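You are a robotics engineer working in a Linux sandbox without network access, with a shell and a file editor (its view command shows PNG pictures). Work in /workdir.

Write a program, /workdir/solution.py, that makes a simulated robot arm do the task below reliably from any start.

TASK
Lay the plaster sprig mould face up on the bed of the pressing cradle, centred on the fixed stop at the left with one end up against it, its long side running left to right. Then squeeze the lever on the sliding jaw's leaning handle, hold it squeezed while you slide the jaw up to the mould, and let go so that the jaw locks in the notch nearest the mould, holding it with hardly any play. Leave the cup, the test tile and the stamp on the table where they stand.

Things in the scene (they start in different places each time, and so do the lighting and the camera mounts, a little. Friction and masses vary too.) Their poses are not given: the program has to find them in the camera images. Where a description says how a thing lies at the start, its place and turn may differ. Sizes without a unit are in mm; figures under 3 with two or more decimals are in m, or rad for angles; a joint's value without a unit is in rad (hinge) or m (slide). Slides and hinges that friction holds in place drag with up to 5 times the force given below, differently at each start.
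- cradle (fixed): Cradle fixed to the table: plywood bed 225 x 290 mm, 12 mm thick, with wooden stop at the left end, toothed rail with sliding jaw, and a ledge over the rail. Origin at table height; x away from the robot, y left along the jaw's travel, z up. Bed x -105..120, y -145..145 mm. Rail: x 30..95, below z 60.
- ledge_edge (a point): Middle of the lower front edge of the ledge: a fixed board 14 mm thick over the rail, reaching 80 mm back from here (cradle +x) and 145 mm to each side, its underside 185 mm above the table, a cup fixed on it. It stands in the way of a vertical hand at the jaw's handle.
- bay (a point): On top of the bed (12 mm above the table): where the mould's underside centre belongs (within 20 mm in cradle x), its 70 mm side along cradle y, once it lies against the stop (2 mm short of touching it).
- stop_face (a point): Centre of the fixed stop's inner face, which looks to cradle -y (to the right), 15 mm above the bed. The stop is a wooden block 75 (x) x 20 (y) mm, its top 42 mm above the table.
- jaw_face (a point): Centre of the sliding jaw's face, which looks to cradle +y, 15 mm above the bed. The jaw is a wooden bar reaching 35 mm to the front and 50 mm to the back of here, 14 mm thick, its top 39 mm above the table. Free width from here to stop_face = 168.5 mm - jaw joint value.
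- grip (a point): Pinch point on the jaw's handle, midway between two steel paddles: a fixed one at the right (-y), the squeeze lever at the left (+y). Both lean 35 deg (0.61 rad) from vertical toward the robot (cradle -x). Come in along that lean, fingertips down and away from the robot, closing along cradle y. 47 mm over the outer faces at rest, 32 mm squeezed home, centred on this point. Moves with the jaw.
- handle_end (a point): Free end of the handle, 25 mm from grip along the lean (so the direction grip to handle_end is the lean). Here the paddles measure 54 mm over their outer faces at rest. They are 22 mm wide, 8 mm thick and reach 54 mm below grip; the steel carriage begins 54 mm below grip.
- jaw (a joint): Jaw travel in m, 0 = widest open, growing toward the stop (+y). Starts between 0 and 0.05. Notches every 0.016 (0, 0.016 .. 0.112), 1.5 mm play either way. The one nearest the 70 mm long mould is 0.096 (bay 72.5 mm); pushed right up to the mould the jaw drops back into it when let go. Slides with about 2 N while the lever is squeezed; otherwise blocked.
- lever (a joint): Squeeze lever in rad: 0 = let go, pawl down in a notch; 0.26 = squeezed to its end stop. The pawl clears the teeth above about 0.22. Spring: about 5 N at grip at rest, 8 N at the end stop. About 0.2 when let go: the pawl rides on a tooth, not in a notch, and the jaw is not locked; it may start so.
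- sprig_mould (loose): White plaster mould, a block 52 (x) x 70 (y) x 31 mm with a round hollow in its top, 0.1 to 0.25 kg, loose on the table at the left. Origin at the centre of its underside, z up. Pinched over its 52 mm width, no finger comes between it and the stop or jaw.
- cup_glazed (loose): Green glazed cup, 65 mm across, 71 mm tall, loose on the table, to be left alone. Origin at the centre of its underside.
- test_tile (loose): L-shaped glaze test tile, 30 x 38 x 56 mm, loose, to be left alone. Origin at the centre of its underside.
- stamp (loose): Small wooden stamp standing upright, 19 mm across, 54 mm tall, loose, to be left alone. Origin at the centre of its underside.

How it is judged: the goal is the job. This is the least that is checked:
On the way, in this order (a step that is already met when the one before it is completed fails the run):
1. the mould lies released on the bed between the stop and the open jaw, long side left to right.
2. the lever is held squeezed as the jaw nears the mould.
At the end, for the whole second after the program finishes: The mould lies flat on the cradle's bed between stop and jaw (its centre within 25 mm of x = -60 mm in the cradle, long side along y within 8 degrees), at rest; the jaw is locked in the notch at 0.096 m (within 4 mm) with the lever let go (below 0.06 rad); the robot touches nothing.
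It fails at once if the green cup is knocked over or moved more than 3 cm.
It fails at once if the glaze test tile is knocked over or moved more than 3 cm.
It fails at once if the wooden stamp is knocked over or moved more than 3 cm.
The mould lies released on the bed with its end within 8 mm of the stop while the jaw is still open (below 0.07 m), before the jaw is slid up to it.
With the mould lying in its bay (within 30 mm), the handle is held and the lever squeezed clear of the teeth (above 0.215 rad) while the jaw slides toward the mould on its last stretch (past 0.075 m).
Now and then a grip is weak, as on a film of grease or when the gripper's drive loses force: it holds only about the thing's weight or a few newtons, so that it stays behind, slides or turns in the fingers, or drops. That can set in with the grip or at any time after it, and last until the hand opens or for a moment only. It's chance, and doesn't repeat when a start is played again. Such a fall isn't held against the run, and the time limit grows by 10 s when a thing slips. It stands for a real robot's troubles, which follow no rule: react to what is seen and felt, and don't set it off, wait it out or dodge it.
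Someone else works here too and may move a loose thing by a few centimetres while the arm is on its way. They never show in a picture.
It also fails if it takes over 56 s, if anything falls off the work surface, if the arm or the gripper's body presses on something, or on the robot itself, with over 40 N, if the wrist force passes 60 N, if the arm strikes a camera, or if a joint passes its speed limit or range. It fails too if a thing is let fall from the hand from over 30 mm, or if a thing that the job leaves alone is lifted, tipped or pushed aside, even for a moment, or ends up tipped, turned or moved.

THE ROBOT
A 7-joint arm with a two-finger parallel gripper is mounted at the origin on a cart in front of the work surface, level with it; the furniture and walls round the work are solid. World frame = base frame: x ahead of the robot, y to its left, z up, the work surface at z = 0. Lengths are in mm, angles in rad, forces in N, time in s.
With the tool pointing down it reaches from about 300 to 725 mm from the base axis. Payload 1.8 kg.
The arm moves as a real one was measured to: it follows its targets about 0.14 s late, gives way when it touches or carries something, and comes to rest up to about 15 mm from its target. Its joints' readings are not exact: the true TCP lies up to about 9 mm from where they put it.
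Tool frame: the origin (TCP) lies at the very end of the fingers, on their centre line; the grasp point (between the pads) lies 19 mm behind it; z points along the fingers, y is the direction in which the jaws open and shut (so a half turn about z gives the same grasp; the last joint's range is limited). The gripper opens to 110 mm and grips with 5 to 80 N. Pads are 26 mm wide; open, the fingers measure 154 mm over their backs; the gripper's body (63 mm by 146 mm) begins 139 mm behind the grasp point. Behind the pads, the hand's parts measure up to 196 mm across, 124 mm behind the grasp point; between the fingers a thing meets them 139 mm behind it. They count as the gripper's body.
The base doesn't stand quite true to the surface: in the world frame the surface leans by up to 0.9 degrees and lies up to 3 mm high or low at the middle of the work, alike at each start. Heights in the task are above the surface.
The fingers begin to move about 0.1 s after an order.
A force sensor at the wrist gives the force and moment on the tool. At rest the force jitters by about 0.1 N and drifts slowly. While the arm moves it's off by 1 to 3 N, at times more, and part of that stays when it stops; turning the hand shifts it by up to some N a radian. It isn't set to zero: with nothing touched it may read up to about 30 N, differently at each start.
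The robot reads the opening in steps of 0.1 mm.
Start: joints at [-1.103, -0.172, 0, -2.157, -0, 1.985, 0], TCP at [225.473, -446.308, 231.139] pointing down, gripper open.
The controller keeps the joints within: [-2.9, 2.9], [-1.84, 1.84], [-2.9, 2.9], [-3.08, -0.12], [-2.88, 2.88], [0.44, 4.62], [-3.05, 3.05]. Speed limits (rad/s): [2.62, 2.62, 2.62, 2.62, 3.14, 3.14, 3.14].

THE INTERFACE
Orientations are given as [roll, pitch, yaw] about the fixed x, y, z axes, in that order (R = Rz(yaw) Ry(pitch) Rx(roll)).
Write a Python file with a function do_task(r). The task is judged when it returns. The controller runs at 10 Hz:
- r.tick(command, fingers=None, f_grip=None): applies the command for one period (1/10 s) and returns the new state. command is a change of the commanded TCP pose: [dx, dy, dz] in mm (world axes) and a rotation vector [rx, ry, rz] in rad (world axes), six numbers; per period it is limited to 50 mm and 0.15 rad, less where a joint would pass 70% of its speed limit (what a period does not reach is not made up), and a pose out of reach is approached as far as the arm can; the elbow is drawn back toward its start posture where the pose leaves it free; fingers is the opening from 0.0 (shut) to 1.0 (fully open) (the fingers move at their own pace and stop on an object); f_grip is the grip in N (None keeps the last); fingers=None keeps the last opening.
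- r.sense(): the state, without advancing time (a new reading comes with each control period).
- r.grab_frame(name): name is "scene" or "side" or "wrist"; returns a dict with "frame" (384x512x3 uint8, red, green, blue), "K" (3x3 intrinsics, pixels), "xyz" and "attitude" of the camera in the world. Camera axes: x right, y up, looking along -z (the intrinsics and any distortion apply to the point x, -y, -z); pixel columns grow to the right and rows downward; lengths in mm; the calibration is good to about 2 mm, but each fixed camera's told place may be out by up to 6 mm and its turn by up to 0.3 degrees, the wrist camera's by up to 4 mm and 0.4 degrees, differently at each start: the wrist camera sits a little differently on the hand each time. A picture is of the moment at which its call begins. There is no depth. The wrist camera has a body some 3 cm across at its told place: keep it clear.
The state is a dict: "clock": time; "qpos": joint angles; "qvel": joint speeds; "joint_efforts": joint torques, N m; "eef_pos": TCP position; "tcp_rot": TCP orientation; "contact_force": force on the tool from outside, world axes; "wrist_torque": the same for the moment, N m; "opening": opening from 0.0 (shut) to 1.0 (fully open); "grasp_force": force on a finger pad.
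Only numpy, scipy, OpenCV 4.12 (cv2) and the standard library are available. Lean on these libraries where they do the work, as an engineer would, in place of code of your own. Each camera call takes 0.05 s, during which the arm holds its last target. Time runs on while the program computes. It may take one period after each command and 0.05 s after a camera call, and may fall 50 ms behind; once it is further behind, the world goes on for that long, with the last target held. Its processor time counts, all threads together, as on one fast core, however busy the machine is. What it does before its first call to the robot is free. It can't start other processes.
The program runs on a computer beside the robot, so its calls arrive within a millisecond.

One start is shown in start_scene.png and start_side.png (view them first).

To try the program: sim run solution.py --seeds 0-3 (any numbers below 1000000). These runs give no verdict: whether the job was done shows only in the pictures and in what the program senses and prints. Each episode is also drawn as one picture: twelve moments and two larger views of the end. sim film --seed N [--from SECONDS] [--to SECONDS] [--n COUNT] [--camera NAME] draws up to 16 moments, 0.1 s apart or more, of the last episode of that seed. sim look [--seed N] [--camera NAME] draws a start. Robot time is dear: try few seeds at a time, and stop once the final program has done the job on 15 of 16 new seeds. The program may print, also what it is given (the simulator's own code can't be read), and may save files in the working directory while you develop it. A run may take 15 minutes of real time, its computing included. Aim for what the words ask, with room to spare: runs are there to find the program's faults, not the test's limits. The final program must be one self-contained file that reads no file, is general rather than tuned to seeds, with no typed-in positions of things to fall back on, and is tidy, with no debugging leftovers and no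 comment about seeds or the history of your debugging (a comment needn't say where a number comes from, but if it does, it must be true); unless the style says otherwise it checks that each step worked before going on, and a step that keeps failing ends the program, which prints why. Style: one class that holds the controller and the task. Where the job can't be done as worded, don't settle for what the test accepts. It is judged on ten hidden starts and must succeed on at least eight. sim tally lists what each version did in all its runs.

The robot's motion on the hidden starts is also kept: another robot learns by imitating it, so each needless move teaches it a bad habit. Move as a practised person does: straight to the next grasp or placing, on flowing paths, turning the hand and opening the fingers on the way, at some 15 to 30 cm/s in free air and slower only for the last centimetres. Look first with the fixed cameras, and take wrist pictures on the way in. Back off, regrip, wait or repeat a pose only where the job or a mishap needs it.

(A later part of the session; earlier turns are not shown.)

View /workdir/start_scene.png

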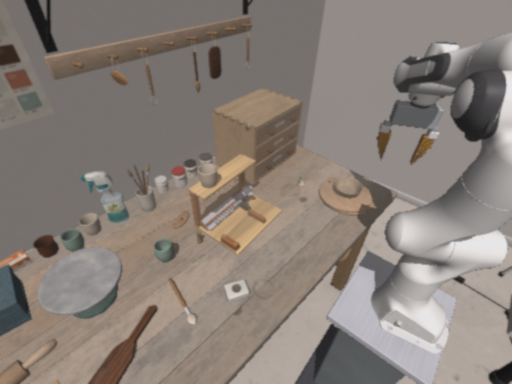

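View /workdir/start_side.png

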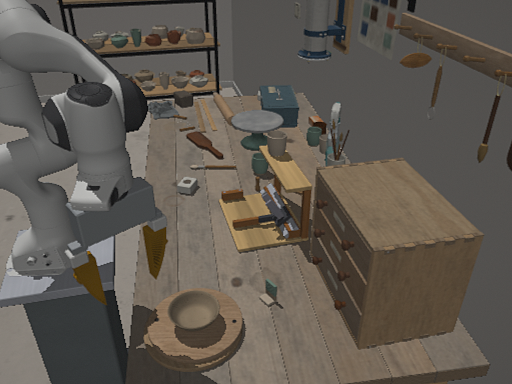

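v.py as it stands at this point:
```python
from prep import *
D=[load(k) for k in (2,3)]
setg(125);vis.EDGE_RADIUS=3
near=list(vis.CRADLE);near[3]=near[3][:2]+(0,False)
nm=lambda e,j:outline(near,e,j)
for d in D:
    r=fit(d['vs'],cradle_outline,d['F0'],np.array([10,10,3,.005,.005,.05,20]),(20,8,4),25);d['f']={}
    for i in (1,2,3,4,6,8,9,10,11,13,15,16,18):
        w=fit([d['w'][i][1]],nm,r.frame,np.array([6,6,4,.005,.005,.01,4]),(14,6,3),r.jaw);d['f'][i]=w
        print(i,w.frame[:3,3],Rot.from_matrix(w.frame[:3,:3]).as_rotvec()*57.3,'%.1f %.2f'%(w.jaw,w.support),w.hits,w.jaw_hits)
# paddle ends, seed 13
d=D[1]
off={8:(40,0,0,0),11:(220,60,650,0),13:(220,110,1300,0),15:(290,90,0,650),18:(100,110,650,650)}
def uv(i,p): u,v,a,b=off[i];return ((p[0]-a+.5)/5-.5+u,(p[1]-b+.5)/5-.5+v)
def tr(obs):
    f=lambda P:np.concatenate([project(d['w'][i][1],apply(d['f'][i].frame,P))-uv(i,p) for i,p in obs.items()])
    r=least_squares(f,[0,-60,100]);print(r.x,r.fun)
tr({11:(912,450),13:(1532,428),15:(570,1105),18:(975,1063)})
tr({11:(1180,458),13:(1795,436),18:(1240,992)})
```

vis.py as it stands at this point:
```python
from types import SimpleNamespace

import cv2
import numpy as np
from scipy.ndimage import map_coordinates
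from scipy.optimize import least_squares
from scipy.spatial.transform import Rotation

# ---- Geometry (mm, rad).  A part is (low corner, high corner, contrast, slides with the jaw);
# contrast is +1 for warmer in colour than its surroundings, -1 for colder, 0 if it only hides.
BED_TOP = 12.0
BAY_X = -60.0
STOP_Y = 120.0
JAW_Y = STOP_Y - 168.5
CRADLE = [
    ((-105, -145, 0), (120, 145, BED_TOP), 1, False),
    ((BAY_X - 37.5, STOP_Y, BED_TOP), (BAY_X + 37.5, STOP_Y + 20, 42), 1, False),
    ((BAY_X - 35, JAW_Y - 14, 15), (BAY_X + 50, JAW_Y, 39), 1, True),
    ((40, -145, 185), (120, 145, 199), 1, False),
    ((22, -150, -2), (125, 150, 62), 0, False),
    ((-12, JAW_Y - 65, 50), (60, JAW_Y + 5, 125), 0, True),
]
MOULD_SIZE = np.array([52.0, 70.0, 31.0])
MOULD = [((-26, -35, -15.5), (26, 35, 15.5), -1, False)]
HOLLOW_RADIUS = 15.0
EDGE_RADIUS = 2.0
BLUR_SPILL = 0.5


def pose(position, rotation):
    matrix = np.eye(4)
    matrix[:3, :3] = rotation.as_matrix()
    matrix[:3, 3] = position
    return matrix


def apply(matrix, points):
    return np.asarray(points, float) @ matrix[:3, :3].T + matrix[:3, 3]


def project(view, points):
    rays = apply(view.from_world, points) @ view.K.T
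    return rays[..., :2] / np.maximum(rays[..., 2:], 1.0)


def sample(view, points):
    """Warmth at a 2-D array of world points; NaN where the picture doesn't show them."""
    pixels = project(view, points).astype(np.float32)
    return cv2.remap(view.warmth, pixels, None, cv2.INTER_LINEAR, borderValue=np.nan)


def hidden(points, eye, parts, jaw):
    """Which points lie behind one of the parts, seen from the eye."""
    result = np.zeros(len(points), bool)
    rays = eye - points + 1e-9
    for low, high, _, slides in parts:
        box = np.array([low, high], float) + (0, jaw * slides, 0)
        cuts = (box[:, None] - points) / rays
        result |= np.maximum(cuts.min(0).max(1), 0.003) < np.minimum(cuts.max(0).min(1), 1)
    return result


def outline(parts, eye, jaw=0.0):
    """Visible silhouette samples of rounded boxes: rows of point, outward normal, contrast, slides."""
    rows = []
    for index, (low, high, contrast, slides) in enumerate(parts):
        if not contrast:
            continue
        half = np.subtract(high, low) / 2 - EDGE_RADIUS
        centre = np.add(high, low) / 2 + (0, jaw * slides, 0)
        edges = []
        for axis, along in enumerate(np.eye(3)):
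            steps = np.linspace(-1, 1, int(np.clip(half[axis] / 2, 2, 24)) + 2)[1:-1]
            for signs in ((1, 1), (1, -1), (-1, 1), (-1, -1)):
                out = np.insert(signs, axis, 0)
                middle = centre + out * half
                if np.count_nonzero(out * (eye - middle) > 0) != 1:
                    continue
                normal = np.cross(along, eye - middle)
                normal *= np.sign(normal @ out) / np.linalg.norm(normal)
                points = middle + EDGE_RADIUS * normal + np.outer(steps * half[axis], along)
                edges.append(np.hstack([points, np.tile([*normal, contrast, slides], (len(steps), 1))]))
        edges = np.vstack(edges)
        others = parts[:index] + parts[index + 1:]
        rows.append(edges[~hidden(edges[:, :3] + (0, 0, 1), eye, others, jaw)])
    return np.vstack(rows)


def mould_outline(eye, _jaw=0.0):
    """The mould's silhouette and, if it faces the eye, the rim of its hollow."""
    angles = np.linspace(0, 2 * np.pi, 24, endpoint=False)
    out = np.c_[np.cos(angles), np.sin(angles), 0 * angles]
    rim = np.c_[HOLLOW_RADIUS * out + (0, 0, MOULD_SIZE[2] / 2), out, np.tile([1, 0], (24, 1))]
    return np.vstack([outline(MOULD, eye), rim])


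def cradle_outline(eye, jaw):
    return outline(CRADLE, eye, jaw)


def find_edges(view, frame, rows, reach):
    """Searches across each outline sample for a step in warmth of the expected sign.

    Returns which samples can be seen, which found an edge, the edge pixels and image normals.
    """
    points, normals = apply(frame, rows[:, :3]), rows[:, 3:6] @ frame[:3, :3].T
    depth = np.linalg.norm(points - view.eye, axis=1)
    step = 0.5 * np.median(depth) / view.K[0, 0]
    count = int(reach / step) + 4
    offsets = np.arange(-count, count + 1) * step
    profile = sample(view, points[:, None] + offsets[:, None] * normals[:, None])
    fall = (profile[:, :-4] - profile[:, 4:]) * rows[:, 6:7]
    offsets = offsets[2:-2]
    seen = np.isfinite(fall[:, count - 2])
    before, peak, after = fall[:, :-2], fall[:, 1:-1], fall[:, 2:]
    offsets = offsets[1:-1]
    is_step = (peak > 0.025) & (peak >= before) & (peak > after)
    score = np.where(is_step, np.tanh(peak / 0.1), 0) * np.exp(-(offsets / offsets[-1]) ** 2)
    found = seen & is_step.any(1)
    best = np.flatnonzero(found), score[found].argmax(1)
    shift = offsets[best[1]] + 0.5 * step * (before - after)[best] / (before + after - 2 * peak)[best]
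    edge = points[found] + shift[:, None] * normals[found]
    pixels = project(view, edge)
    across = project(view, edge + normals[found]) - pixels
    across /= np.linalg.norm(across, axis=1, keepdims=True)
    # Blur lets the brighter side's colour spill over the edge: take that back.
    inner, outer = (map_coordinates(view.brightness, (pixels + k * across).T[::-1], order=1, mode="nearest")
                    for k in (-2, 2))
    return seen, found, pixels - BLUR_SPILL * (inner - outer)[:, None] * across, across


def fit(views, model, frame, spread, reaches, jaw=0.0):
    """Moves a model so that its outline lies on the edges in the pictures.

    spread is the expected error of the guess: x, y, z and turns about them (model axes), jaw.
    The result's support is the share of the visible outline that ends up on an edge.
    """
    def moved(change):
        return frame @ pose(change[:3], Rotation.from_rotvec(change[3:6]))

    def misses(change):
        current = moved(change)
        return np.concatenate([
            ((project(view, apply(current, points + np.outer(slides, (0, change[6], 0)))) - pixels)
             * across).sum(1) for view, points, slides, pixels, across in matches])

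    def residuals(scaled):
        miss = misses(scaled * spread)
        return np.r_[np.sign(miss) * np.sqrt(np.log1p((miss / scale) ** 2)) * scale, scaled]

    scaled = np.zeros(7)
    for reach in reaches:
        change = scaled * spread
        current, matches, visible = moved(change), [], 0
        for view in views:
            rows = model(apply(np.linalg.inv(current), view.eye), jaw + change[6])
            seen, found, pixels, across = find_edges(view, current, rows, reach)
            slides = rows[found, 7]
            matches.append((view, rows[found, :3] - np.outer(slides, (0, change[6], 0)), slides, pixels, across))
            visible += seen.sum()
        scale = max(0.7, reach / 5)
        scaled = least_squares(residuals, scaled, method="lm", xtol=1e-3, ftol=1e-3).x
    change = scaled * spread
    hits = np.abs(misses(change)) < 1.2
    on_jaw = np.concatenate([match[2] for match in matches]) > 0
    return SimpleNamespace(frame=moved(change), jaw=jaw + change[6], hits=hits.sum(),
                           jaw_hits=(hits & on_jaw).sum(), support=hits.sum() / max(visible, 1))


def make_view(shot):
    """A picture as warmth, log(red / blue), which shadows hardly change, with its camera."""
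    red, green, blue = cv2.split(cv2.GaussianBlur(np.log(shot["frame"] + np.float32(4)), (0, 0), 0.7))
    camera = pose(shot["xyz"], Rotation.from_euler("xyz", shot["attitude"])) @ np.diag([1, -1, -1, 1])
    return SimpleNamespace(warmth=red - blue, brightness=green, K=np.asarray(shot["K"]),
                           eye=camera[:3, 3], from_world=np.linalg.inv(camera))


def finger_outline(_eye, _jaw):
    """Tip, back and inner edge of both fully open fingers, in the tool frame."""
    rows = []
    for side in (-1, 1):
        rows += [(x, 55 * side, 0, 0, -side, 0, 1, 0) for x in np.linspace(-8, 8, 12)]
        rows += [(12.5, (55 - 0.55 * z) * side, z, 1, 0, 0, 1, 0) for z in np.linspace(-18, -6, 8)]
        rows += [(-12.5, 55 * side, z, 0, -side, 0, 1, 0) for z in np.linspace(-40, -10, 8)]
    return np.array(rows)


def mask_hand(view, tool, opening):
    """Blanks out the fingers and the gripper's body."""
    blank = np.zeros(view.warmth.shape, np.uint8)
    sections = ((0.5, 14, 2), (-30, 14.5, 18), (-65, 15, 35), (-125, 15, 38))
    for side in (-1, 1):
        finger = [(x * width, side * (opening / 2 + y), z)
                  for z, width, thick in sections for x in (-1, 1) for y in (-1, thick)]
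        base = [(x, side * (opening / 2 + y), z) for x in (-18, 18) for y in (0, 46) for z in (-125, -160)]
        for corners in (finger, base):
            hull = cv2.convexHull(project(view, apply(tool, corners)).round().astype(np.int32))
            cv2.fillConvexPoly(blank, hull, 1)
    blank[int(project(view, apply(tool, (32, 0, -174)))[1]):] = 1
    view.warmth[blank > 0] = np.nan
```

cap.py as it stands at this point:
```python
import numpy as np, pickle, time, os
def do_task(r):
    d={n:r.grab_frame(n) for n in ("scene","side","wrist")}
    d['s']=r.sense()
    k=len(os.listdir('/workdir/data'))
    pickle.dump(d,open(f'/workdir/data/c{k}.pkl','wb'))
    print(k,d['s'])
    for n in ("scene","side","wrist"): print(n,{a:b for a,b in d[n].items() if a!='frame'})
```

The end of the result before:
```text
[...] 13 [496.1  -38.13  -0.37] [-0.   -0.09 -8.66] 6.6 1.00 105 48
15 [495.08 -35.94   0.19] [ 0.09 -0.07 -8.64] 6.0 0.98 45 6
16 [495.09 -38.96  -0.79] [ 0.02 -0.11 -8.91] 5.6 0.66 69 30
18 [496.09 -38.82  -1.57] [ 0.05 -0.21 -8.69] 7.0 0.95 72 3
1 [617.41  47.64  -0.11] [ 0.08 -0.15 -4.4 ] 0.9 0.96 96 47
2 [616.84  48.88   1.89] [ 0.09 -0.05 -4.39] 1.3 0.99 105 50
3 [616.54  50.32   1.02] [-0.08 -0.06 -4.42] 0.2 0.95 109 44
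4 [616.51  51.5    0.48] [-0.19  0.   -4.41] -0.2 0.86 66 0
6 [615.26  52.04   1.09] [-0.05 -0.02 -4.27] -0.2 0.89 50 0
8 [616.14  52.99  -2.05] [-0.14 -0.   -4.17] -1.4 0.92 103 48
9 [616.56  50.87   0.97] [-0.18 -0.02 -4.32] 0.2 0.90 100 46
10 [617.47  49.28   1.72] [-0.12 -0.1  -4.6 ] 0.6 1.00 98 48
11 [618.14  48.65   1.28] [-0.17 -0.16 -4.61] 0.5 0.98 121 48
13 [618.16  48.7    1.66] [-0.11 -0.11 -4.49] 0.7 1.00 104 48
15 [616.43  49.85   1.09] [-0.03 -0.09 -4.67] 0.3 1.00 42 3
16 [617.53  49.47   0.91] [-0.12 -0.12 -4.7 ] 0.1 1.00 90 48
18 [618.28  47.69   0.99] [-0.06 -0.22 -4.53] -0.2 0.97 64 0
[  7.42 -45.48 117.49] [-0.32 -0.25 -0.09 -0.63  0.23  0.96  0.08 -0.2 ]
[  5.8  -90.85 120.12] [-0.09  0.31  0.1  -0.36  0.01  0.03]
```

```bash
cd /workdir; cat > solution.py <<'E'
"""Lays the sprig mould in the pressing cradle and locks the sliding jaw against it.

Things are found by fitting box models to edges in "warmth", log(red / blue), which shadows
hardly change.  Lengths are in mm, angles in rad, forces in N.  A hand pose is the vector
[x, y, z, yaw, tilt about world x, tilt about world y]; with no tilt the fingers point down.
"""
from types import SimpleNamespace

import cv2
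import numpy as np
from scipy.interpolate import BSpline
from scipy.ndimage import map_coordinates
from scipy.optimize import least_squares
from scipy.spatial.transform import Rotation

cv2.setNumThreads(1)

# The cradle in its own frame.  A part is (low corner, high corner, contrast, slides with the jaw);
# contrast is 1 if it is warmer than its surroundings, -1 if colder, 0 if it only hides others.
BED_TOP = 12.0
STOP_TOP = 42.0
BAY_X = -60.0
STOP_Y = 125.0
JAW_Y = STOP_Y - 168.5
BED = ((-105, -145, 0), (120, 145, BED_TOP), 1, False)
STOP = ((BAY_X - 37.5, STOP_Y, BED_TOP), (BAY_X + 37.5, STOP_Y + 20, STOP_TOP), 1, False)
JAW = ((BAY_X - 35, JAW_Y - 14, 15), (BAY_X + 50, JAW_Y, 39), 1, True)
RAIL = ((22, -150, -2), (125, 150, 62), 0, False)
HANDLE = ((-12, JAW_Y - 65, 50), (60, JAW_Y + 5, 125), 0, True)
LEDGE = ((40, -145, 185), (120, 145, 199))
GRIP = np.array([20.0, JAW_Y - 36, 100.0])
LEAN = 0.61
DOWN_THE_LEAN = np.array([np.sin(LEAN), 0, -np.cos(LEAN)])
NOTCH = 96.0
JAW_AT_MOULD = 98.5
SQUEEZED_WIDTH = 32.0

# The mould, about its centre.
MOULD_HALF = np.array([26.0, 35.0, 15.5])
HOLLOW_RADIUS = 15.0
BAY = np.array([BAY_X, STOP_Y - MOULD_HALF[1], BED_TOP + MOULD_HALF[2]])
CORNERS = np.array([(x, y, z) for x in (-1, 1) for y in (-1, 1) for z in (-1, 1)])

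EDGE_RADIUS = 3.0
BLUR_SPILL = 0.5  # pixels per unit of log brightness step

# The robot.
PERIOD = 0.1
LAG = 0.145
FULL_OPENING = 110.0
PAD_DEPTH = 19.0
POINTING_DOWN = Rotation.from_euler("x", np.pi)
TURN_LENGTH = 240.0  # path length that a radian of turning counts as
ACCELERATION = 700.0
BRAKING = 400.0

# The job.
FREE_SPEED = 290.0
CARRY_SPEED = 220.0
CARRY_HEIGHT = 68.0  # of the mould's underside
TIPS_BELOW_CENTRE = 6.0
MOULD_OPENING = 76.0
HANDLE_OPENING = 100.0
MOULD_GRIP = 40.0
HANDLE_GRIP = 30.0
ATTEMPTS = 4


# ---------------------------------------------------------------------------------- geometry

def frame_of(position, rotation=Rotation.identity()):
    frame = np.eye(4)
    frame[:3, :3] = rotation.as_matrix()
    frame[:3, 3] = position
    return frame


def apply(frame, points):
    return np.asarray(points, float) @ frame[:3, :3].T + frame[:3, 3]


def yaw_of(frame):
    return np.arctan2(frame[1, 0], frame[0, 0])


def wrap(angle, period=2 * np.pi):
    return (angle + period / 2) % period - period / 2


def hand_rotation(pose):
    return Rotation.from_rotvec([pose[4], pose[5], 0]) * Rotation.from_euler("z", pose[3]) * POINTING_DOWN


def hand_pose(frame, near_yaw):
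    """The hand pose of a tool frame, its yaw within half a turn of near_yaw."""
    tilt = Rotation.align_vectors([frame[:3, 2]], [[0, 0, -1]])[0]
    yaw = yaw_of(tilt.inv().as_matrix() @ frame[:3, :3])
    return np.r_[frame[:3, 3], near_yaw + wrap(yaw - near_yaw), tilt.as_rotvec()[:2]]


def at_height(pose, z):
    return np.r_[pose[:2], z, pose[3:]]


def wrist_to_shoulder(point, tilt):
    """How far the arm is unfolded with the fingertips at a point and tilted away from the base."""
    reach = np.hypot(*point[:2]) - 348 * np.sin(tilt) - 88 * np.cos(tilt)
    return np.hypot(reach, point[2] + 348 * np.cos(tilt) - 88 * np.sin(tilt) - 333)


# ------------------------------------------------------------------------------------ vision

def make_view(shot):
    red, green, blue = cv2.split(cv2.GaussianBlur(np.log(shot["frame"] + np.float32(4)), (0, 0), 0.7))
    camera = frame_of(shot["xyz"], Rotation.from_euler("xyz", shot["attitude"]) * POINTING_DOWN)
    return SimpleNamespace(warmth=red - blue, brightness=green, K=np.asarray(shot["K"]),
                           eye=camera[:3, 3], from_world=np.linalg.inv(camera))


def project(view, points):
    rays = apply(view.from_world, points) @ view.K.T
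    return rays[..., :2] / np.maximum(rays[..., 2:], 1.0)


def sample(view, points):
    """Warmth at a 2-D array of world points; NaN where the picture doesn't show them."""
    pixels = project(view, points).astype(np.float32)
    return cv2.remap(view.warmth, pixels, None, cv2.INTER_LINEAR, borderValue=np.nan)


def blank(view, corners):
    """Removes from the view what a convex body covers."""
    hull = cv2.convexHull(project(view, corners).round().astype(np.int32))
    cv2.fillConvexPoly(view.warmth, hull, np.nan)


def blank_hand(view, opening):
    sections = ((0.5, 14, 2), (-30, 14.5, 18), (-65, 15, 35), (-125, 15, 38))  # z, half width, thickness
    for side in (-1, 1):
        blank(view, apply(view.tool, [(x * width, side * (opening / 2 + y), z) for z, width, thickness in sections
                                      for x in (-1, 1) for y in (-1, thickness)]))
        blank(view, apply(view.tool, CORNERS * (18, 23, 18) + (0, side * (opening / 2 + 23), -143)))
    view.warmth[int(project(view, apply(view.tool, (32, 0, -174)))[1]):] = np.nan


def hidden(points, eye, parts, jaw):
    """Which points lie behind one of the parts, seen from the eye."""
    result = np.zeros(len(points), bool)
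    rays = eye - points + 1e-9
    for low, high, _, slides in parts:
        box = np.array([low, high], float) + (0, jaw * slides, 0)
        cuts = (box[:, None] - points) / rays
        result |= np.maximum(cuts.min(0).max(1), 0.003) < np.minimum(cuts.max(0).min(1), 1)
    return result


def outline(parts, eye, jaw):
    """Visible silhouette of rounded boxes, as rows of point, outward normal, contrast, slides."""
    rows = []
    for index, (low, high, contrast, slides) in enumerate(parts):
        if not contrast:
            continue
        half = np.subtract(high, low) / 2 - EDGE_RADIUS
        centre = np.add(high, low) / 2 + (0, jaw * slides, 0)
        edges = []
        for axis, along in enumerate(np.eye(3)):
            steps = np.linspace(-1, 1, int(np.clip(half[axis] / 2, 2, 24)) + 2)[1:-1]
            for signs in ((1, 1), (1, -1), (-1, 1), (-1, -1)):
                out = np.array(signs[:axis] + (0,) + signs[axis:])
                middle = centre + out * half
                if np.count_nonzero(out * (eye - middle) > 0) != 1:
                    continue
                normal = np.cross(along, eye - middle)
                normal *= np.sign(normal @ out) / np.linalg.norm(normal)
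                points = middle + EDGE_RADIUS * normal + np.outer(steps * half[axis], along)
                edges.append(np.c_[points, np.tile([*normal, contrast, slides], (len(steps), 1))])
        edges = np.vstack(edges)
        rows.append(edges[~hidden(edges[:, :3] + (0, 0, 1), eye, parts[:index] + parts[index + 1:], jaw)])
    return np.vstack(rows)


def cradle_outline(eye, jaw):
    return outline([BED, STOP, JAW, RAIL, HANDLE, (*LEDGE, 1, False)], eye, jaw)


def bed_outline(eye, jaw):
    """The cradle without the ledge, which from close by is easily confused with the rail below it."""
    return outline([BED, STOP, JAW, RAIL, HANDLE, (*LEDGE, 0, False)], eye, jaw)


def mould_outline(eye, jaw):
    """The mould's silhouette and the rim of its hollow."""
    angles = np.linspace(0, 2 * np.pi, 24, endpoint=False)
    out = np.c_[np.cos(angles), np.sin(angles), 0 * angles]
    rim = np.c_[HOLLOW_RADIUS * out + (0, 0, MOULD_HALF[2]), out, np.tile([1, 0], (len(out), 1))]
    return np.vstack([outline([(-MOULD_HALF, MOULD_HALF, -1, False)], eye, jaw), rim])


def finger_outline(_eye, _jaw):
    """Tip, back and inner edge of both fully open fingers, in the tool frame."""
    rows, half = [], FULL_OPENING / 2
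    for side in (-1, 1):
        rows += [(x, half * side, 0, 0, -side, 0, 1, 0) for x in np.linspace(-8, 8, 12)]
        rows += [(12.5, (half - 0.55 * z) * side, z, 1, 0, 0, 1, 0) for z in np.linspace(-18, -6, 8)]
        rows += [(-12.5, half * side, z, 0, -side, 0, 1, 0) for z in np.linspace(-40, -10, 8)]
    return np.array(rows)


def find_edges(view, frame, rows, reach):
    """Searches across each outline sample for a step in warmth of the expected sign.

    Returns which samples are in view, which found an edge, the edges' pixels and image normals.
    """
    points, normals = apply(frame, rows[:, :3]), rows[:, 3:6] @ frame[:3, :3].T
    step = 0.5 * np.median(np.linalg.norm(points - view.eye, axis=1)) / view.K[0, 0]
    count = int(reach / step) + 5
    offsets = np.arange(-count, count + 1) * step
    profile = sample(view, points[:, None] + offsets[:, None] * normals[:, None])
    fall = (profile[:, :-4] - profile[:, 4:]) * rows[:, 6:7]
    before, peak, after, offsets = fall[:, :-2], fall[:, 1:-1], fall[:, 2:], offsets[3:-3]
    seen = np.isfinite((before + after)[:, len(offsets) // 2])
    is_step = (peak > 0.025) & (peak >= before) & (peak > after)
    score = np.where(is_step, np.tanh(peak / 0.1), 0) * np.exp(-(offsets / offsets[-1]) ** 2)
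    found = seen & is_step.any(1)
    best = np.flatnonzero(found), score[found].argmax(1)
    shift = offsets[best[1]] + 0.5 * step * (before - after)[best] / (before + after - 2 * peak)[best]
    edges = points[found] + shift[:, None] * normals[found]
    pixels = project(view, edges)
    across = project(view, edges + normals[found]) - pixels
    across /= np.linalg.norm(across, axis=1, keepdims=True)
    # Blur lets the brighter side's colour spill over the edge: take that back.
    inner, outer = (map_coordinates(view.brightness, (pixels + k * across).T[::-1], order=1, mode="nearest")
                    for k in (-2, 2))
    return seen, found, pixels - BLUR_SPILL * (inner - outer)[:, None] * across, across


def fit(views, model, frame, spread, reaches, jaw=0.0):
    """Moves a model so that its outline lies on the edges in the pictures.

    spread is the guess's expected error along and about the model's axes, and in the jaw.
    In the result, hits counts the outline samples on an edge, support is their share of those in view.
    """
    def moved(change):
        return frame @ frame_of(change[:3], Rotation.from_rotvec(change[3:6]))

    def misses(change):
        current = moved(change)
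        return np.concatenate([
            ((project(view, apply(current, points + np.outer(slides, (0, change[6], 0)))) - pixels) * across).sum(1)
            for view, points, slides, pixels, across in matches])

    def residuals(scaled):
        miss = misses(scaled * spread)
        return np.r_[np.sign(miss) * np.sqrt(np.log1p((miss / tolerance) ** 2)) * tolerance, scaled]

    scaled = np.zeros(7)
    for reach in reaches:
        change = scaled * spread
        current, matches, in_view = moved(change), [], 0
        for view in views:
            rows = model(apply(np.linalg.inv(current), view.eye), jaw + change[6])
            seen, found, pixels, across = find_edges(view, current, rows, reach)
            slides = rows[found, 7]
            matches.append((view, rows[found, :3] - np.outer(slides, (0, change[6], 0)), slides, pixels, across))
            in_view += seen.sum()
        tolerance = max(0.7, reach / 5)
        scaled = least_squares(residuals, scaled, method="lm", xtol=3e-3, ftol=3e-3, max_nfev=60).x
    change = scaled * spread
    hits = np.abs(misses(change)) < 1.2
    on_jaw = np.concatenate([match[2] for match in matches]) > 0
    return SimpleNamespace(frame=moved(change), jaw=jaw + change[6], hits=hits.sum(),
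                           jaw_hits=(hits & on_jaw).sum(), support=hits.sum() / max(in_view, 1))


def plan_view(view, xs, ys, z):
    """Warmth on a level grid, relative to its median; 0 where it isn't shown."""
    warmth = sample(view, np.stack(np.broadcast_arrays(xs[:, None], ys, z), axis=-1))
    shown = np.isfinite(warmth)
    return np.where(shown, warmth - np.median(warmth[shown]), 0) if shown.any() else np.zeros_like(warmth)


def contrast_template(inside, around):
    return (inside / inside.sum() - around / around.sum()).astype(np.float32)


def turned_grid(count, cell, yaw, shift=(0, 0)):
    """Coordinates of a template's cells in the frame of a thing turned by yaw."""
    cells = np.arange(-count, count + 1) * cell
    u, v = cells[:, None] - shift[0], cells - shift[1]
    return u * np.cos(yaw) + v * np.sin(yaw), v * np.cos(yaw) - u * np.sin(yaw)


def search_cradle(views):
    """A rough cradle frame: where the bed and the ledge stand out as warm rectangles."""
    cell, count = 6.0, 38
    xs, ys = np.arange(120, 1000, cell), np.arange(-500, 500, cell)
    boards = [(sum(np.clip(plan_view(view, xs, ys, z), -0.1, 0.3) for view in views), front, back)
              for z, front, back in ((BED_TOP, BED[0][0], 10), (LEDGE[1][2], LEDGE[0][0], LEDGE[1][0]))]
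    yaws, scores = np.radians(np.arange(-36, 37, 3)), []
    for yaw in yaws:
        x, y = turned_grid(count, cell, yaw)
        score = 0
        for plan, front, back in boards:
            inside = (x > front) & (x < back) & (abs(y) < 145)
            around = (x > front - 25) & (x < back) & (abs(y) < 170) & ~inside
            score = score + cv2.matchTemplate(plan, contrast_template(inside, around), cv2.TM_CCORR)
        scores.append(score)
    turn, row, column = np.unravel_index(np.argmax(scores), np.shape(scores))
    return frame_of((xs[row + count], ys[column + count], 0), Rotation.from_euler("z", yaws[turn]))


def search_jaw(views, cradle):
    """A rough jaw travel: where the bar's warm wood crosses the bed."""
    travels = np.arange(-4.0, 116.0)
    bar = np.stack(np.broadcast_arrays(np.linspace(-88, -18, 12), JAW_Y - 7 + travels[:, None], 30), axis=-1)
    warmth = sum(np.nan_to_num(sample(view, apply(cradle, bar))).mean(1) for view in views)
    return travels[cv2.blur(warmth, (1, 15)).argmax()]


def search_mould(view, centre, radius, count):
    """Rough frames of the likeliest face-up moulds round a point: cold blocks with a warm hollow."""
    cell, size = 3.0, 22
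    span = np.arange(-radius - size * cell, radius + size * cell, cell)
    xs, ys, top = centre[0] + span, centre[1] + span, centre[2] + MOULD_HALF[2]
    plan = np.clip(plan_view(view, xs, ys, top), -0.1, 0.02)
    foot = (view.eye - centre)[:2] * 2 * MOULD_HALF[2] / (view.eye[2] - top)
    yaws, scores = np.radians(np.arange(0, 180, 12)), []
    for yaw in yaws:
        x, y = np.moveaxis([turned_grid(size, cell, yaw, foot * k) for k in (0, 0.5, 1)], 1, 0)
        distance = np.maximum(abs(x) - MOULD_HALF[0], abs(y) - MOULD_HALF[1]).min(0)
        hollow = np.hypot(x[0], y[0]) < HOLLOW_RADIUS
        plaster = (distance < 0) & ~hollow
        template = contrast_template((distance > 0) & (distance < 12), plaster) + contrast_template(hollow, plaster) / 2
        scores.append(cv2.matchTemplate(plan, template, cv2.TM_CCORR))
    scores, frames = np.array(scores), []
    for _ in range(count):
        turn, row, column = np.unravel_index(scores.argmax(), scores.shape)
        frames.append(frame_of((xs[row + size], ys[column + size], centre[2]), Rotation.from_euler("z", yaws[turn])))
        scores[:, max(row - 10, 0):row + 11, max(column - 10, 0):column + 11] = -1
    return frames


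# ------------------------------------------------------------------------- controller and task

class MouldClamper:
    """The arm's controller and the steps of the job.  A step returns None, or what went wrong."""

    def __init__(self, robot):
        self.robot = robot
        self.state = robot.sense()
        self.reference = hand_pose(self.tool, 0.0)
        self.sent = self.reference[:3].copy(), hand_rotation(self.reference)
        self.trim = np.zeros(6)
        self.history = [(self.state["clock"], self.reference)]
        self.speed = 0.0
        self.mount = self.mount_error = None
        self.cradle = self.jaw = self.mould = self.in_hand = None

    # ---- senses

    @property
    def tool(self):
        return frame_of(self.state["eef_pos"], Rotation.from_euler("xyz", self.state["tcp_rot"]))

    @property
    def opening(self):
        return self.state["opening"] * FULL_OPENING

    @property
    def force(self):
        """The wrist force along the cradle's axes, with its unknown offset."""
        return np.asarray(self.state["contact_force"]) @ self.cradle[:3, :3]

    def in_cradle(self, point):
        return apply(np.linalg.inv(self.cradle), point)

    def fixed_views(self):
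        return [make_view(self.robot.grab_frame(name)) for name in ("scene", "side")]

    def wrist_view(self):
        view = make_view(self.robot.grab_frame("wrist"))
        view.tool = np.linalg.inv(view.from_world) @ self.mount
        shift = view.tool[:3, :3] @ self.mount_error
        view.eye, view.from_world = view.eye - shift, view.from_world @ frame_of(shift)
        blank_hand(view, self.opening)
        return view

    def calibrate_wrist_camera(self):
        """Finds how the camera sits on the hand from where it shows the open fingertips."""
        view = make_view(self.robot.grab_frame("wrist"))
        self.mount = view.from_world @ self.tool
        tips = fit([view], finger_outline, self.tool @ frame_of((-1, 1, -3)), (9, 9, 9, 1e-5, 1e-5, 1e-5, 1), (9, 4, 3))
        self.mount_error = apply(np.linalg.inv(self.tool), tips.frame[:3, 3]) * (tips.support > 0.7)

    def find_cradle(self, views):
        rough = search_cradle(views)
        found = fit(views, cradle_outline, rough, (10, 10, 2, 0.004, 0.004, 0.05, 10), (20, 8, 4),
                    search_jaw(views, rough))
        if found.support < 0.45:
            return "the cradle is not to be seen"
        self.cradle, self.jaw = found.frame, found.jaw
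        return None

    def track_cradle(self, view):
        """Refines the cradle and the jaw in a wrist view; tells whether the jaw was seen."""
        if self.mould is not None:
            blank(view, apply(self.mould, CORNERS * (MOULD_HALF + 1)))
        found = fit([view], bed_outline, self.cradle, (5, 5, 3, 0.003, 0.003, 0.008, 3), (14, 6, 3), self.jaw)
        if found.support < 0.8 or found.hits < 45:
            return False
        self.cradle, self.jaw = found.frame, found.jaw
        return found.jaw_hits >= 15

    def find_mould(self, views, centre, radius):
        """Looks for the mould round a point; tells whether it was found."""
        fits = [fit(views, mould_outline, rough, (6, 6, 3, 0.005, 0.005, 0.15, 1), (10, 4))
                for rough in search_mould(views[0], centre, radius, 3 if radius > 100 else 1)]
        found = max(fits, key=lambda candidate: candidate.support)
        if found.support < 0.65 or found.hits < 35:
            return False
        self.mould = found.frame
        return True

    def track_mould(self, view):
        """Refines the mould in a wrist view, following it if it was moved; tells whether it was seen."""
        found = fit([view], mould_outline, self.mould, (5, 5, 3, 0.004, 0.004, 0.08, 1), (10, 4))
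        if found.support < 0.75 or found.hits < 35:
            return self.find_mould([view], self.mould[:3, 3], 70)
        self.mould = found.frame
        return True

    # ---- motion

    def step(self, pose, opening=None, grip=None, trim_gain=0.3):
        """Runs one period toward a hand pose, trimming away the arm's lasting offset from its targets."""
        position, rotation = self.sent
        shift = pose[:3] + self.trim[:3] - position
        turn = (Rotation.from_rotvec(self.trim[3:]) * hand_rotation(pose) * rotation.inv()).as_rotvec()
        shift *= 45 / max(45, np.linalg.norm(shift))
        turn *= 0.145 / max(0.145, np.linalg.norm(turn))
        self.state = self.robot.tick(np.r_[shift, turn], None if opening is None else opening / FULL_OPENING, grip)
        self.sent = position + shift, Rotation.from_rotvec(turn) * rotation
        self.reference = np.array(pose)

        self.history = self.history[-5:] + [(self.state["clock"], self.reference)]
        times, poses = zip(*self.history)
        due = np.array([np.interp(self.state["clock"] - LAG, times, column) for column in np.transpose(poses)])
        error = np.r_[due[:3] - self.state["eef_pos"],
                      (hand_rotation(due) * Rotation.from_euler("xyz", self.state["tcp_rot"]).inv()).as_rotvec()]
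        limit = np.repeat([22.0, 0.05], 3)
        self.trim = np.clip(self.trim + trim_gain / (1 + self.speed / 150) * error, -limit, limit)

    def glide(self, route, top_speed, end_speed=0.0, fingers=lambda left: None):
        """Moves on a spline from here through the control poses route(), which may change on the way.

        Yields the path length still to go after each period; fingers gives the opening for it.
        """
        start, controls = self.reference, np.array(route())
        knots = np.r_[0, 0, np.linspace(0, 1, max(len(controls), 2)), 1, 1]
        weights = np.repeat([1, TURN_LENGTH], 3)
        grid, place, left = np.linspace(0, 1, 200), 0.0, np.inf
        while left > 0:
            pending = np.array(route()) - controls
            pending_length = np.linalg.norm(pending * weights, axis=1).max()
            controls += pending * 12 / max(12, pending_length)
            middle = [(start + controls[0]) / 2] if len(controls) == 1 else []
            spline = BSpline(knots, np.vstack([start, *middle, controls]), 2)
            lengths = np.r_[0, np.linalg.norm(np.diff(spline(grid), axis=0) * weights, axis=1).cumsum()]
            left = lengths[-1] - np.interp(place, grid, lengths)
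            braking = np.sqrt(max(end_speed, 20) ** 2 + 2 * BRAKING * left) - BRAKING * PERIOD / 2
            room = top_speed if pending_length < max(12, left / 5) else top_speed / 4
            self.speed = min(room, self.speed + ACCELERATION * PERIOD, max(braking, end_speed, 20))
            left = max(left - self.speed * PERIOD, 0)
            place = np.interp(lengths[-1] - left, lengths, grid)
            self.step(spline(place), fingers(left))
            yield left
        self.speed = end_speed

    def move(self, poses, speed, opening=None):
        for _ in self.glide(lambda: poses, speed, fingers=lambda left: opening):
            pass

    def settle(self, tolerance):
        self.speed = 0.0
        for _ in range(5):
            if np.linalg.norm(self.reference[:3] - self.state["eef_pos"]) < tolerance:
                return
            self.step(self.reference)

    def stay_here(self):
        """Gives up the rest of a move, so that the arm doesn't go on pressing."""
        self.speed = 0.0
        self.reference = hand_pose(self.tool, self.reference[3])
        self.history = [(self.state["clock"], self.reference)]

    def feel_along(self, direction, distance, speed, push):
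        """Creeps along a cradle direction until something resists with the given force."""
        stride = np.r_[self.cradle[:3, :3] @ direction * speed * PERIOD, 0, 0, 0]
        free, self.speed = self.force, speed
        for _ in range(int(np.ceil(distance / (speed * PERIOD)))):
            self.step(self.reference + stride, trim_gain=0)
            if (free - self.force) @ direction > push:
                return True
        return False

    def close_fingers(self, grip):
        for count in range(10):
            before = self.opening
            self.step(self.reference, 0.0, grip, trim_gain=0)
            if count >= 2 and abs(self.opening - before) < 1.0:
                return

    # ---- the mould

    def choose_grasp_yaw(self):
        """Of the two ways round to take the mould, the one with the least turning within the wrist's range."""
        along = yaw_of(self.mould) + np.pi / 2
        bearing = np.arctan2(self.mould[1, 3], self.mould[0, 3])
        yaws = [yaw for yaw in along + np.pi * np.arange(-2, 2) if abs(yaw - bearing) < 2.6]
        return min(yaws, key=lambda yaw: abs(self.placing_yaw(yaw) - yaw) + 0.25 * abs(yaw - self.reference[3]))

    def placing_yaw(self, yaw):
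        return yaw_of(self.cradle) + np.copysign(np.pi / 2, yaw - yaw_of(self.cradle))

    def grasp_pose(self, near_yaw):
        yaw = near_yaw + wrap(yaw_of(self.mould) + np.pi / 2 - near_yaw, np.pi)
        return np.r_[self.mould[:3, 3] - (0, 0, TIPS_BELOW_CENTRE), yaw, 0, 0]

    def pick_mould(self):
        start, yaw = self.reference, self.choose_grasp_yaw()
        here, there = self.in_cradle(start[:3]), self.in_cradle(self.mould[:3, 3])
        detour = []
        if here[1] < BED[0][1] and there[1] > BED[1][1]:
            share = (100 - here[1]) / (there[1] - here[1])
            passing = apply(self.cradle, (min(here[0] + share * (there[0] - here[0]), -120), 100, 190))
            detour = [np.r_[passing, start[3] + 0.85 * (yaw - start[3]), 0, 0]]

        def route():
            grasp = self.grasp_pose(yaw)
            above = grasp[2] + (130 if detour else 75)
            return detour + [at_height(grasp, above), at_height(grasp, grasp[2] + 55), grasp]

        seen, free = False, self.force
        fingers = lambda left: FULL_OPENING if left > 70 else MOULD_OPENING
        for count, left in enumerate(self.glide(route, FREE_SPEED, fingers=fingers)):
            height = self.state["eef_pos"][2] - self.mould[2, 3]
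            if height > 45:
                free = self.force
            if np.linalg.norm(self.force - free) > 12:
                self.stay_here()
                return "the fingers ran into something beside the mould"
            if left < 260 and height > 30 and count % 2 == 0:
                seen = self.track_mould(self.wrist_view())
            elif count % 4 == 1 and -120 < self.in_cradle(self.state["eef_pos"])[1] < 30:
                self.track_cradle(self.wrist_view())
            if left < 45 and not seen:
                return "the wrist camera doesn't show the mould"
        self.settle(2.5)
        self.close_fingers(MOULD_GRIP)
        if abs(self.opening - 2 * MOULD_HALF[0]) > 4:
            return f"the fingers closed to {self.opening:.0f} mm, not on the mould's width"
        offset = apply(np.linalg.inv(self.tool), self.mould[:3, 3]) * (1, 0, 1)
        self.in_hand = frame_of(offset, Rotation.from_euler("z", -np.pi / 2) * POINTING_DOWN)
        return None

    def track_mould_in_hand(self, view):
        """Follows the mould if it slides or turns in the fingers."""
        held = view.tool @ self.in_hand
        found = fit([view], mould_outline, held, (1.5, 5, 5, 0.15, 0.005, 0.01, 1), (10, 4))
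        change = np.linalg.inv(held) @ found.frame
        pitch = Rotation.from_matrix(change[:3, :3]).as_rotvec()[0]
        shift = change[:3, 3] * (0, 1, 1)
        if found.support > 0.7 and (np.linalg.norm(shift) > 3 or abs(pitch) > 0.07):
            self.in_hand = self.in_hand @ frame_of(shift, Rotation.from_euler("x", pitch))
        self.mould = view.tool @ self.in_hand

    def placing_pose(self, yaw, offset):
        """The hand pose that holds the mould level at an offset from its bay."""
        half_turns = Rotation.from_euler("z", yaw - yaw_of(self.cradle) + yaw_of(self.in_hand) * -1)
        return hand_pose(self.cradle @ frame_of(BAY + offset, half_turns) @ np.linalg.inv(self.in_hand), yaw)

    def place_mould(self):
        start, yaw = self.reference, self.placing_yaw(self.reference[3])
        hover = np.array([0, -7.0, 5.0])

        def route():
            end = self.placing_pose(yaw, hover)
            high = end[2] - hover[2] - BED_TOP + CARRY_HEIGHT
            return [at_height(start, high - 25), at_height(start, high + 4), at_height(end, high + 4),
                    at_height(end, high - 20), end]

        free = self.force
        for count, left in enumerate(self.glide(route, CARRY_SPEED, end_speed=30)):
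            if self.opening < 2 * MOULD_HALF[0] - 5:
                return "the mould slipped out of the fingers"
            if left > 60:
                free = self.force
            elif np.linalg.norm(self.force - free) > 12:
                self.stay_here()
                return "the mould ran into something on its way down"
            if count % 3 == 2 and left > 15:
                view = self.wrist_view()
                self.track_mould_in_hand(view)
                if left < 150:
                    self.track_cradle(view)
        self.feel_along(np.array([0, 1, 0]), 18, 25, 2.5)
        if not self.feel_along(np.array([0, 0, -1]), 22, 25, 4.0):
            return "the mould didn't come down on the bed"
        self.mould = self.tool @ self.in_hand
        self.speed = 0.0
        for _ in range(2):
            self.step(self.reference, MOULD_OPENING - 6, trim_gain=0)
        self.stay_here()
        return None

    def bay_fault(self):
        """What is wrong with how the mould lies in the cradle, if anything."""
        lying = np.linalg.inv(self.cradle) @ self.mould
        x, y, z = lying[:3, 3] - BAY
        skew = np.degrees(wrap(yaw_of(lying), np.pi))
        if abs(x) > 10 or abs(y) > 5 or abs(z) > 8 or abs(skew) > 5:
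            return f"the mould lies {x:.0f}, {y:.0f}, {z:.0f} mm and {skew:.0f} degrees off its bay"
        return None

    # ---- the jaw

    def handle_pose(self, jaw, back=0.0):
        """The hand on the lean, some way back from the grip; more upright if the arm would fold onto itself."""
        point = apply(self.cradle, GRIP + (0, jaw, 0) + (PAD_DEPTH - back) * DOWN_THE_LEAN)
        tilt = next((tilt for tilt in np.arange(LEAN, 0.3, -0.01) if wrist_to_shoulder(point, tilt) > 228), 0.3)
        return np.r_[point, yaw_of(self.cradle), -tilt * self.cradle[:2, 1]]

    def reach_handle(self):
        """Rises from the mould, checks how it lies, and swings round to come in along the lean."""
        start = self.reference

        def route():
            lined_up = self.handle_pose(self.jaw, 115)
            return [at_height(start, start[2] + 55), at_height(start, lined_up[2] - 25), lined_up,
                    self.handle_pose(self.jaw, 50), self.handle_pose(self.jaw)]

        checked = jaw_seen = False
        free = self.force
        fingers = lambda left: HANDLE_OPENING if left < 220 else None
        for count, left in enumerate(self.glide(route, FREE_SPEED, fingers=fingers)):
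            risen = self.state["eef_pos"][2] - start[2]
            if not checked and risen > 25:
                view = self.wrist_view()
                checked = self.track_mould(view)
                self.track_cradle(view)
                if checked and self.bay_fault():
                    return self.bay_fault()
            elif 30 < left < 200 and count % 2 == 0:
                jaw_seen |= self.track_cradle(self.wrist_view())
            if left > 70:
                free = self.force
            elif np.linalg.norm(self.force - free) > 12:
                self.stay_here()
                return "the fingers ran into the handle"
        self.settle(2.0)
        return None

    def slide_jaw(self):
        self.close_fingers(HANDLE_GRIP)
        if self.opening > SQUEEZED_WIDTH + 2:
            return "the lever can't be squeezed home"
        free = self.force
        for _ in self.glide(lambda: [self.handle_pose(JAW_AT_MOULD - 8)], 150, end_speed=30):
            if self.opening > SQUEEZED_WIDTH + 2 or np.linalg.norm(self.force - free) > 25:
                self.stay_here()
                return "the jaw is blocked"
        self.feel_along(np.array([0, 1, 0]), 20, 25, 6.0)
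        self.speed = 0.0
        for opening in (38, 46, 54, HANDLE_OPENING):
            self.step(self.reference, opening, trim_gain=0)
        self.stay_here()
        self.jaw = NOTCH
        self.move([self.handle_pose(self.jaw, 65)], 200)
        self.settle(3)
        self.track_cradle(self.wrist_view())
        print("jaw", self.jaw)
        return None

    def run(self):
        self.calibrate_wrist_camera()
        views = self.fixed_views()
        fault = self.find_cradle(views)
        if not fault and not self.find_mould(views, apply(self.cradle, (-60, 320, MOULD_HALF[2])), 240):
            fault = "the mould is not to be seen"
        fault = fault or self.pick_mould() or self.place_mould() or self.reach_handle() or self.slide_jaw()
        print(fault or "done")


def do_task(r):
    MouldClamper(r).run()
E
cat > devtail.py <<'E'


import pickle, os, time, sys
_do = do_task
_fit = fit
LOG = {'ticks': [], 'frames': [], 'fits': []}
def fit(views, model, frame, spread, reaches, jaw=0.0):
    t = time.process_time(); f = _fit(views, model, frame, spread, reaches, jaw)
    LOG['fits'].append(dict(n=len(LOG['frames']), tick=len(LOG['ticks']), model=model.__name__, who=sys._getframe(1).f_code.co_name, guess=frame, dt=time.process_time() - t, **vars(f)))
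    return f
class _Spy:
    def __init__(s, r):
        s.r = r; os.makedirs('/workdir/runs', exist_ok=True)
        s.f = open('/workdir/runs/r%03d.pkl' % len(os.listdir('/workdir/runs')), 'wb'); print(s.f.name); s.n = {k: 0 for k in LOG}
    def flush(s):
        for k in LOG:
            for x in LOG[k][s.n[k]:]: pickle.dump((k, x), s.f)
            s.n[k] = len(LOG[k])
        s.f.flush()
    def sense(s): return s.r.sense()
    def grab_frame(s, n):
        f = s.r.grab_frame(n); LOG['frames'].append(dict(f, name=n, tick=len(LOG['ticks']))); return f
    def tick(s, c, fi=None, g=None):
        s.flush(); st = s.r.tick(c, fi, g); fr = sys._getframe(1); me = fr.f_locals['self']; names = []
        pose = np.array(fr.f_locals['pose'])
        while fr and len(names) < 4: names.append(fr.f_code.co_name); fr = fr.f_back
        LOG['ticks'].append(dict(st, ref=pose, trim=me.trim.copy(), who='/'.join(names[1:3]), cradle=me.cradle, mould=me.mould, jaw=me.jaw, in_hand=me.in_hand, fingers=fi, mount=me.mount, mount_error=me.mount_error))
        return st
def do_task(r):
    s = _Spy(r)
    try: _do(s)
    finally: s.flush()
E
cat > rd.py <<'E'
import pickle,sys,numpy as np,cv2
from scipy.spatial.transform import Rotation as Rot
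np.set_printoptions(precision=1,suppress=True,linewidth=220,floatmode='fixed')
def load(k):
    L={'ticks':[],'frames':[],'fits':[]};f=open('/workdir/runs/r%03d.pkl'%k,'rb')
    while 1:
        try: a,b=pickle.load(f);L[a].append(b)
        except Exception: return L
def show(k,t0=0,t1=99,ticks=True):
    L=load(k);C=L['ticks'][-1]['cradle'] if L['ticks'] else np.eye(4);Ci=np.linalg.inv(C);F0=L['ticks'][0]['contact_force'] if L['ticks'] else 0
    for i in range(len(L['ticks'])+1):
        t=L['ticks'][min(i,len(L['ticks'])-1)] if L['ticks'] else {'clock':0}
        if not t0<=t['clock']<=t1: continue
        for f in L['fits']:
            if f['tick']==i:
                G=Ci@f['frame'];print('      fit',f['n']-1,f['who'],f['model'],G[:3,3],Rot.from_matrix(G[:3,:3]).as_euler('xyz',True),'jaw %.1f sup %.2f hits %d/%d  %dms'%(f['jaw'],f['support'],f['hits'],f['jaw_hits'],f['dt']*1e3))
        if i<len(L['ticks']) and ticks:
            p=(Ci@np.r_[t['eef_pos'],1])[:3]
            print('%.2f %-26s'%(t['clock'],t['who'][:26]),p,'e',(t['eef_pos']-t['ref'][:3])@C[:3,:3],'tr',t['trim'][:3]@C[:3,:3],'F',(t['contact_force']-F0)@C[:3,:3],'w %.1f g %.1f yaw %.0f'%(t['opening']*110,t['grasp_force'],t['ref'][3]*57.3))
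def sheet(k,idx=None,out='z0.png',s=.75,cols=5):
    L=load(k);im=[]
    import solution as S
    for i,f in enumerate(L['frames']):
        if idx is not None and i not in idx: continue
        a=f['frame'][...,::-1].copy();v=S.make_view(f)
        if f['name']=='wrist' and i and L['ticks']:
            t=L['ticks'][0];T=np.linalg.inv(v.from_world)@t['mount'];sh=T[:3,:3]@t['mount_error'];v.eye=v.eye-sh;v.from_world=v.from_world@S.frame_of(sh)
        a=cv2.resize(a,None,fx=s,fy=s,interpolation=cv2.INTER_AREA)
        for g in L['fits']:
            if g['n']-1==i or (f['name']=='scene' and g['n']-2==i):
                rows=getattr(S,g['model'])(S.apply(np.linalg.inv(g['frame']),v.eye),g['jaw'])
                for u in (S.project(v,S.apply(g['frame'],rows[:,:3]))+.5)*s-.5: cv2.circle(a,tuple(np.clip(u,-9,9999).round().astype(int)),1,(255,0,0) if g['support']>.7 else (0,0,255),-1)
        cv2.putText(a,str(i),(5,18),0,.6,(0,255,0),2);im.append(a)
    im+=[im[0]*0]*(-len(im)%cols);cv2.imwrite(out,np.vstack([np.hstack(im[i:i+cols]) for i in range(0,len(im),cols)]))
if __name__=='__main__':
    a=sys.argv[1:];show(int(a[0]),*map(float,a[1:3]),ticks=len(a)<4)
E
cat > v.py <<'E'
from solution import *
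import pickle,time
np.set_printoptions(precision=2,suppress=True,linewidth=150)
for k in range(4):
    d=pickle.load(open(f'data/c{k}.pkl','rb'))
    class R:
        def sense(s): return d['s']
        def grab_frame(s,n): return d[n]
    m=MouldClamper(R());t=time.time();m.calibrate_wrist_camera();vs=m.fixed_views();print(m.find_cradle(vs),m.cradle[:3,3],m.jaw,time.time()-t)
    c=apply(m.cradle,(-60,320,15.5))
    for r in search_mould(vs[0],c,240,3):
        f=fit(vs,mould_outline,r,(6,6,3,.005,.005,.15,1),(10,4));print('  ',r[:3,3],yaw_of(r),f.frame[:3,3],yaw_of(f.frame),f.support,f.hits)
    print(time.time()-t);m.find_mould(vs,c,240)
    y=m.choose_grasp_yaw();g=m.grasp_pose(y);T=frame_of(g[:3],hand_rotation(g));m.in_hand=frame_of((0,0,-6),Rotation.from_euler("z", -np.pi / 2) * POINTING_DOWN)
    print(g,hand_pose(T,y),m.placing_yaw(y),m.placing_pose(m.placing_yaw(y),0),m.handle_pose(0),hand_rotation(m.handle_pose(0)).as_matrix()[:,2])
    for c,s,_ in d.get('fr',[])[2:7]:
        m.state=s;d['wrist']=c;v=m.wrist_view();t=time.time();print('    ',m.track_mould(v),m.mould[:3,3],yaw_of(m.mould),time.time()-t)
        for hr in (14,15,16,17): 
            import solution;solution.HOLLOW_RADIUS=hr;f=fit([v],mould_outline,m.mould,(5,5,30,.004,.004,.08,1),(6,3));print('        ',hr,f.support,f.frame[2,3])
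        solution.HOLLOW_RADIUS=15
E
OMP_NUM_THREADS=1 python3 v.py
```

```text
None [537.63 -27.59  -2.25] 35.63663244982558 0.21412134170532227
   [401.79 372.86  12.83] 0.6283185307179586 [400.42 373.28  12.48] 0.7084922358843551 1.0 180
   [677.79 327.86  12.83] 1.2566370614359172 [675.85 331.49   8.3 ] 1.2845106579863612 0.35 63
   [617.79  60.86  12.83] 1.2566370614359172 [620.    59.35  11.26] 1.216069309926565 0.37222222222222223 67
0.3317832946777344
[400.42 373.28   6.48  -0.86   0.     0.  ] [400.42 373.28   6.48  -0.86  -0.     0.  ] -1.7259671274919055 [492.24  70.63  19.08  -1.73  -0.    -0.  ] [ 555.77 -110.8    82.3    -0.16   -0.09   -0.6 ] [ 0.57 -0.09 -0.82]
None [567.11 -12.86  -7.23] 10.51927456053371 0.19047164916992188
   [523.37 244.97   7.58] 2.303834612632515 [522.14 245.71   6.51] 2.309733874289999 1.0 180
   [634.37  91.97   7.58] 0.20943951023931953 [638.98  87.7    9.92] 0.1755561903175166 0.4777777777777778 86
   [676.37 298.97   7.58] 1.2566370614359172 [669.36 306.22  14.48] 1.157792504704565 0.29444444444444445 53
0.30971407890319824
[522.14 245.71   0.51   0.74   0.     0.  ] [522.14 245.71   0.51   0.74  -0.    -0.  ] 1.604462826194617 [504.11  75.12  14.07   1.6   -0.    -0.  ] [600.64 -91.09  77.37   0.03   0.02  -0.61] [ 0.57  0.02 -0.82]
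None [488.63 -34.95   0.2 ] 5.611458323265671 0.13145756721496582
   [385.01 350.34  15.71] 0.41887902047863906 [386.75 351.96  15.75] 0.553722888820299 0.9888888888888889 178
   [712.01 410.34  15.71] 1.2566370614359172 [710.55 416.52  20.04] 1.344977701885621 0.22777777777777777 41
   [568.01  50.34  15.71] 2.9321531433504737 [569.8   42.86  16.26] 2.9870408204896166 0.5222222222222223 94
0.21354436874389648
[386.75 351.96   9.75  -1.02   0.     0.  ] [386.75 351.96   9.75  -1.02  -0.     0.  ] -1.7143238097294091 [442.11  62.71  21.68  -1.71   0.    -0.  ] [ 507.77 -118.05   84.64   -0.14   -0.09   -0.6 ] [ 0.57 -0.08 -0.82]
     False [386.75 351.96  15.75] 0.553722888820299 0.020893573760986328
         14 0.0 15.74700938432323
         15 0.0 15.74700938432323
         16 0.0 15.74700938432323
         17 0.0 15.74700938432323
     False [386.75 351.96  15.75] 0.553722888820299 0.03126049041748047
         14 0.0 15.74700938432323
         15 0.0 15.74700938432323
         16 0.0 15.74700938432323
         17 0.0 15.74700938432323
     True [395.63 361.42   9.49] 0.5377389255028391 0.01846790313720703
         14 1.0 7.566483661421266
         15 1.0 6.602182893351712
         16 1.0 5.688010985368242
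         17 0.7666666666666667 5.687507742980834
     True [394.63 360.25   9.12] 0.5478711247345445 0.014586448669433594
         14 0.9111111111111111 9.021941420119962
         15 1.0 8.980895948566332
         16 1.0 7.582950834955593
         17 0.8333333333333334 7.42610891884096
     True [394.98 360.5    7.41] 0.5497316903713417 0.014535188674926758
         14 0.8 7.726528464607525
         15 0.8444444444444444 6.463285283558785
         16 0.7111111111111111 5.1141509459856715
         17 0.5777777777777777 5.493844391232403
None [608.39  46.04   0.11] -0.16347751809606592 0.16655516624450684
   [424.85 282.91  14.93] 0.8377580409572782 [423.6  283.22  13.37] 0.7978428284847965 1.0 180
   [691.85 129.91  14.93] 2.9321531433504737 [684.45 132.54  22.01] 3.1006838327931496 0.45 81
   [688.85 330.91  14.93] 2.5132741228718345 [693.09 330.53  15.36] 2.5372185536212113 0.3111111111111111 56
0.27950215339660645
[423.6  283.22   7.37  -0.77   0.     0.  ] [423.6  283.22   7.37  -0.77  -0.     0.  ] -1.652980806584228 [555.96 140.7   21.37  -1.65  -0.    -0.  ] [632.56 -35.56  84.73  -0.08  -0.05  -0.61] [ 0.57 -0.05 -0.82]
     True [430.91 287.33   8.86] 0.8033789791380798 0.02184319496154785
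         14 0.8974358974358975 5.395106020181624
         15 1.0 5.195983097856967
         16 1.0 3.8927078471533108
         17 0.9487179487179487 3.1514065921042427
     True [412.6  261.58   8.26] 0.7992946941598582 0.04947972297668457
         14 0.9111111111111111 8.170272054192813
         15 1.0 7.990654632394015
         16 1.0 6.3585497598708125
         17 0.8555555555555555 5.4718100970681665
     True [412.39 261.18  11.47] 0.8052799577126382 0.013485193252563477
         14 0.8977272727272727 12.648172971874766
         15 1.0 12.405224630192816
         16 0.9886363636363636 10.930210109846715
         17 0.7840909090909091 10.926043730615678
     True [412.18 261.29  11.76] 0.8015785675675123 0.012453317642211914
         14 0.8 11.724299072594937
         15 1.0 11.792503717935226
         16 1.0 10.445315730652663
         17 0.7444444444444445 10.52767441217487
     True [413.07 261.19  13.04] 0.8009160567952347 0.012363910675048828
         14 0.8625 13.638526785330127
         15 1.0 13.279910023133889
         16 0.9876543209876543 12.168836302416986
         17 0.7283950617283951 12.30624082403024
```

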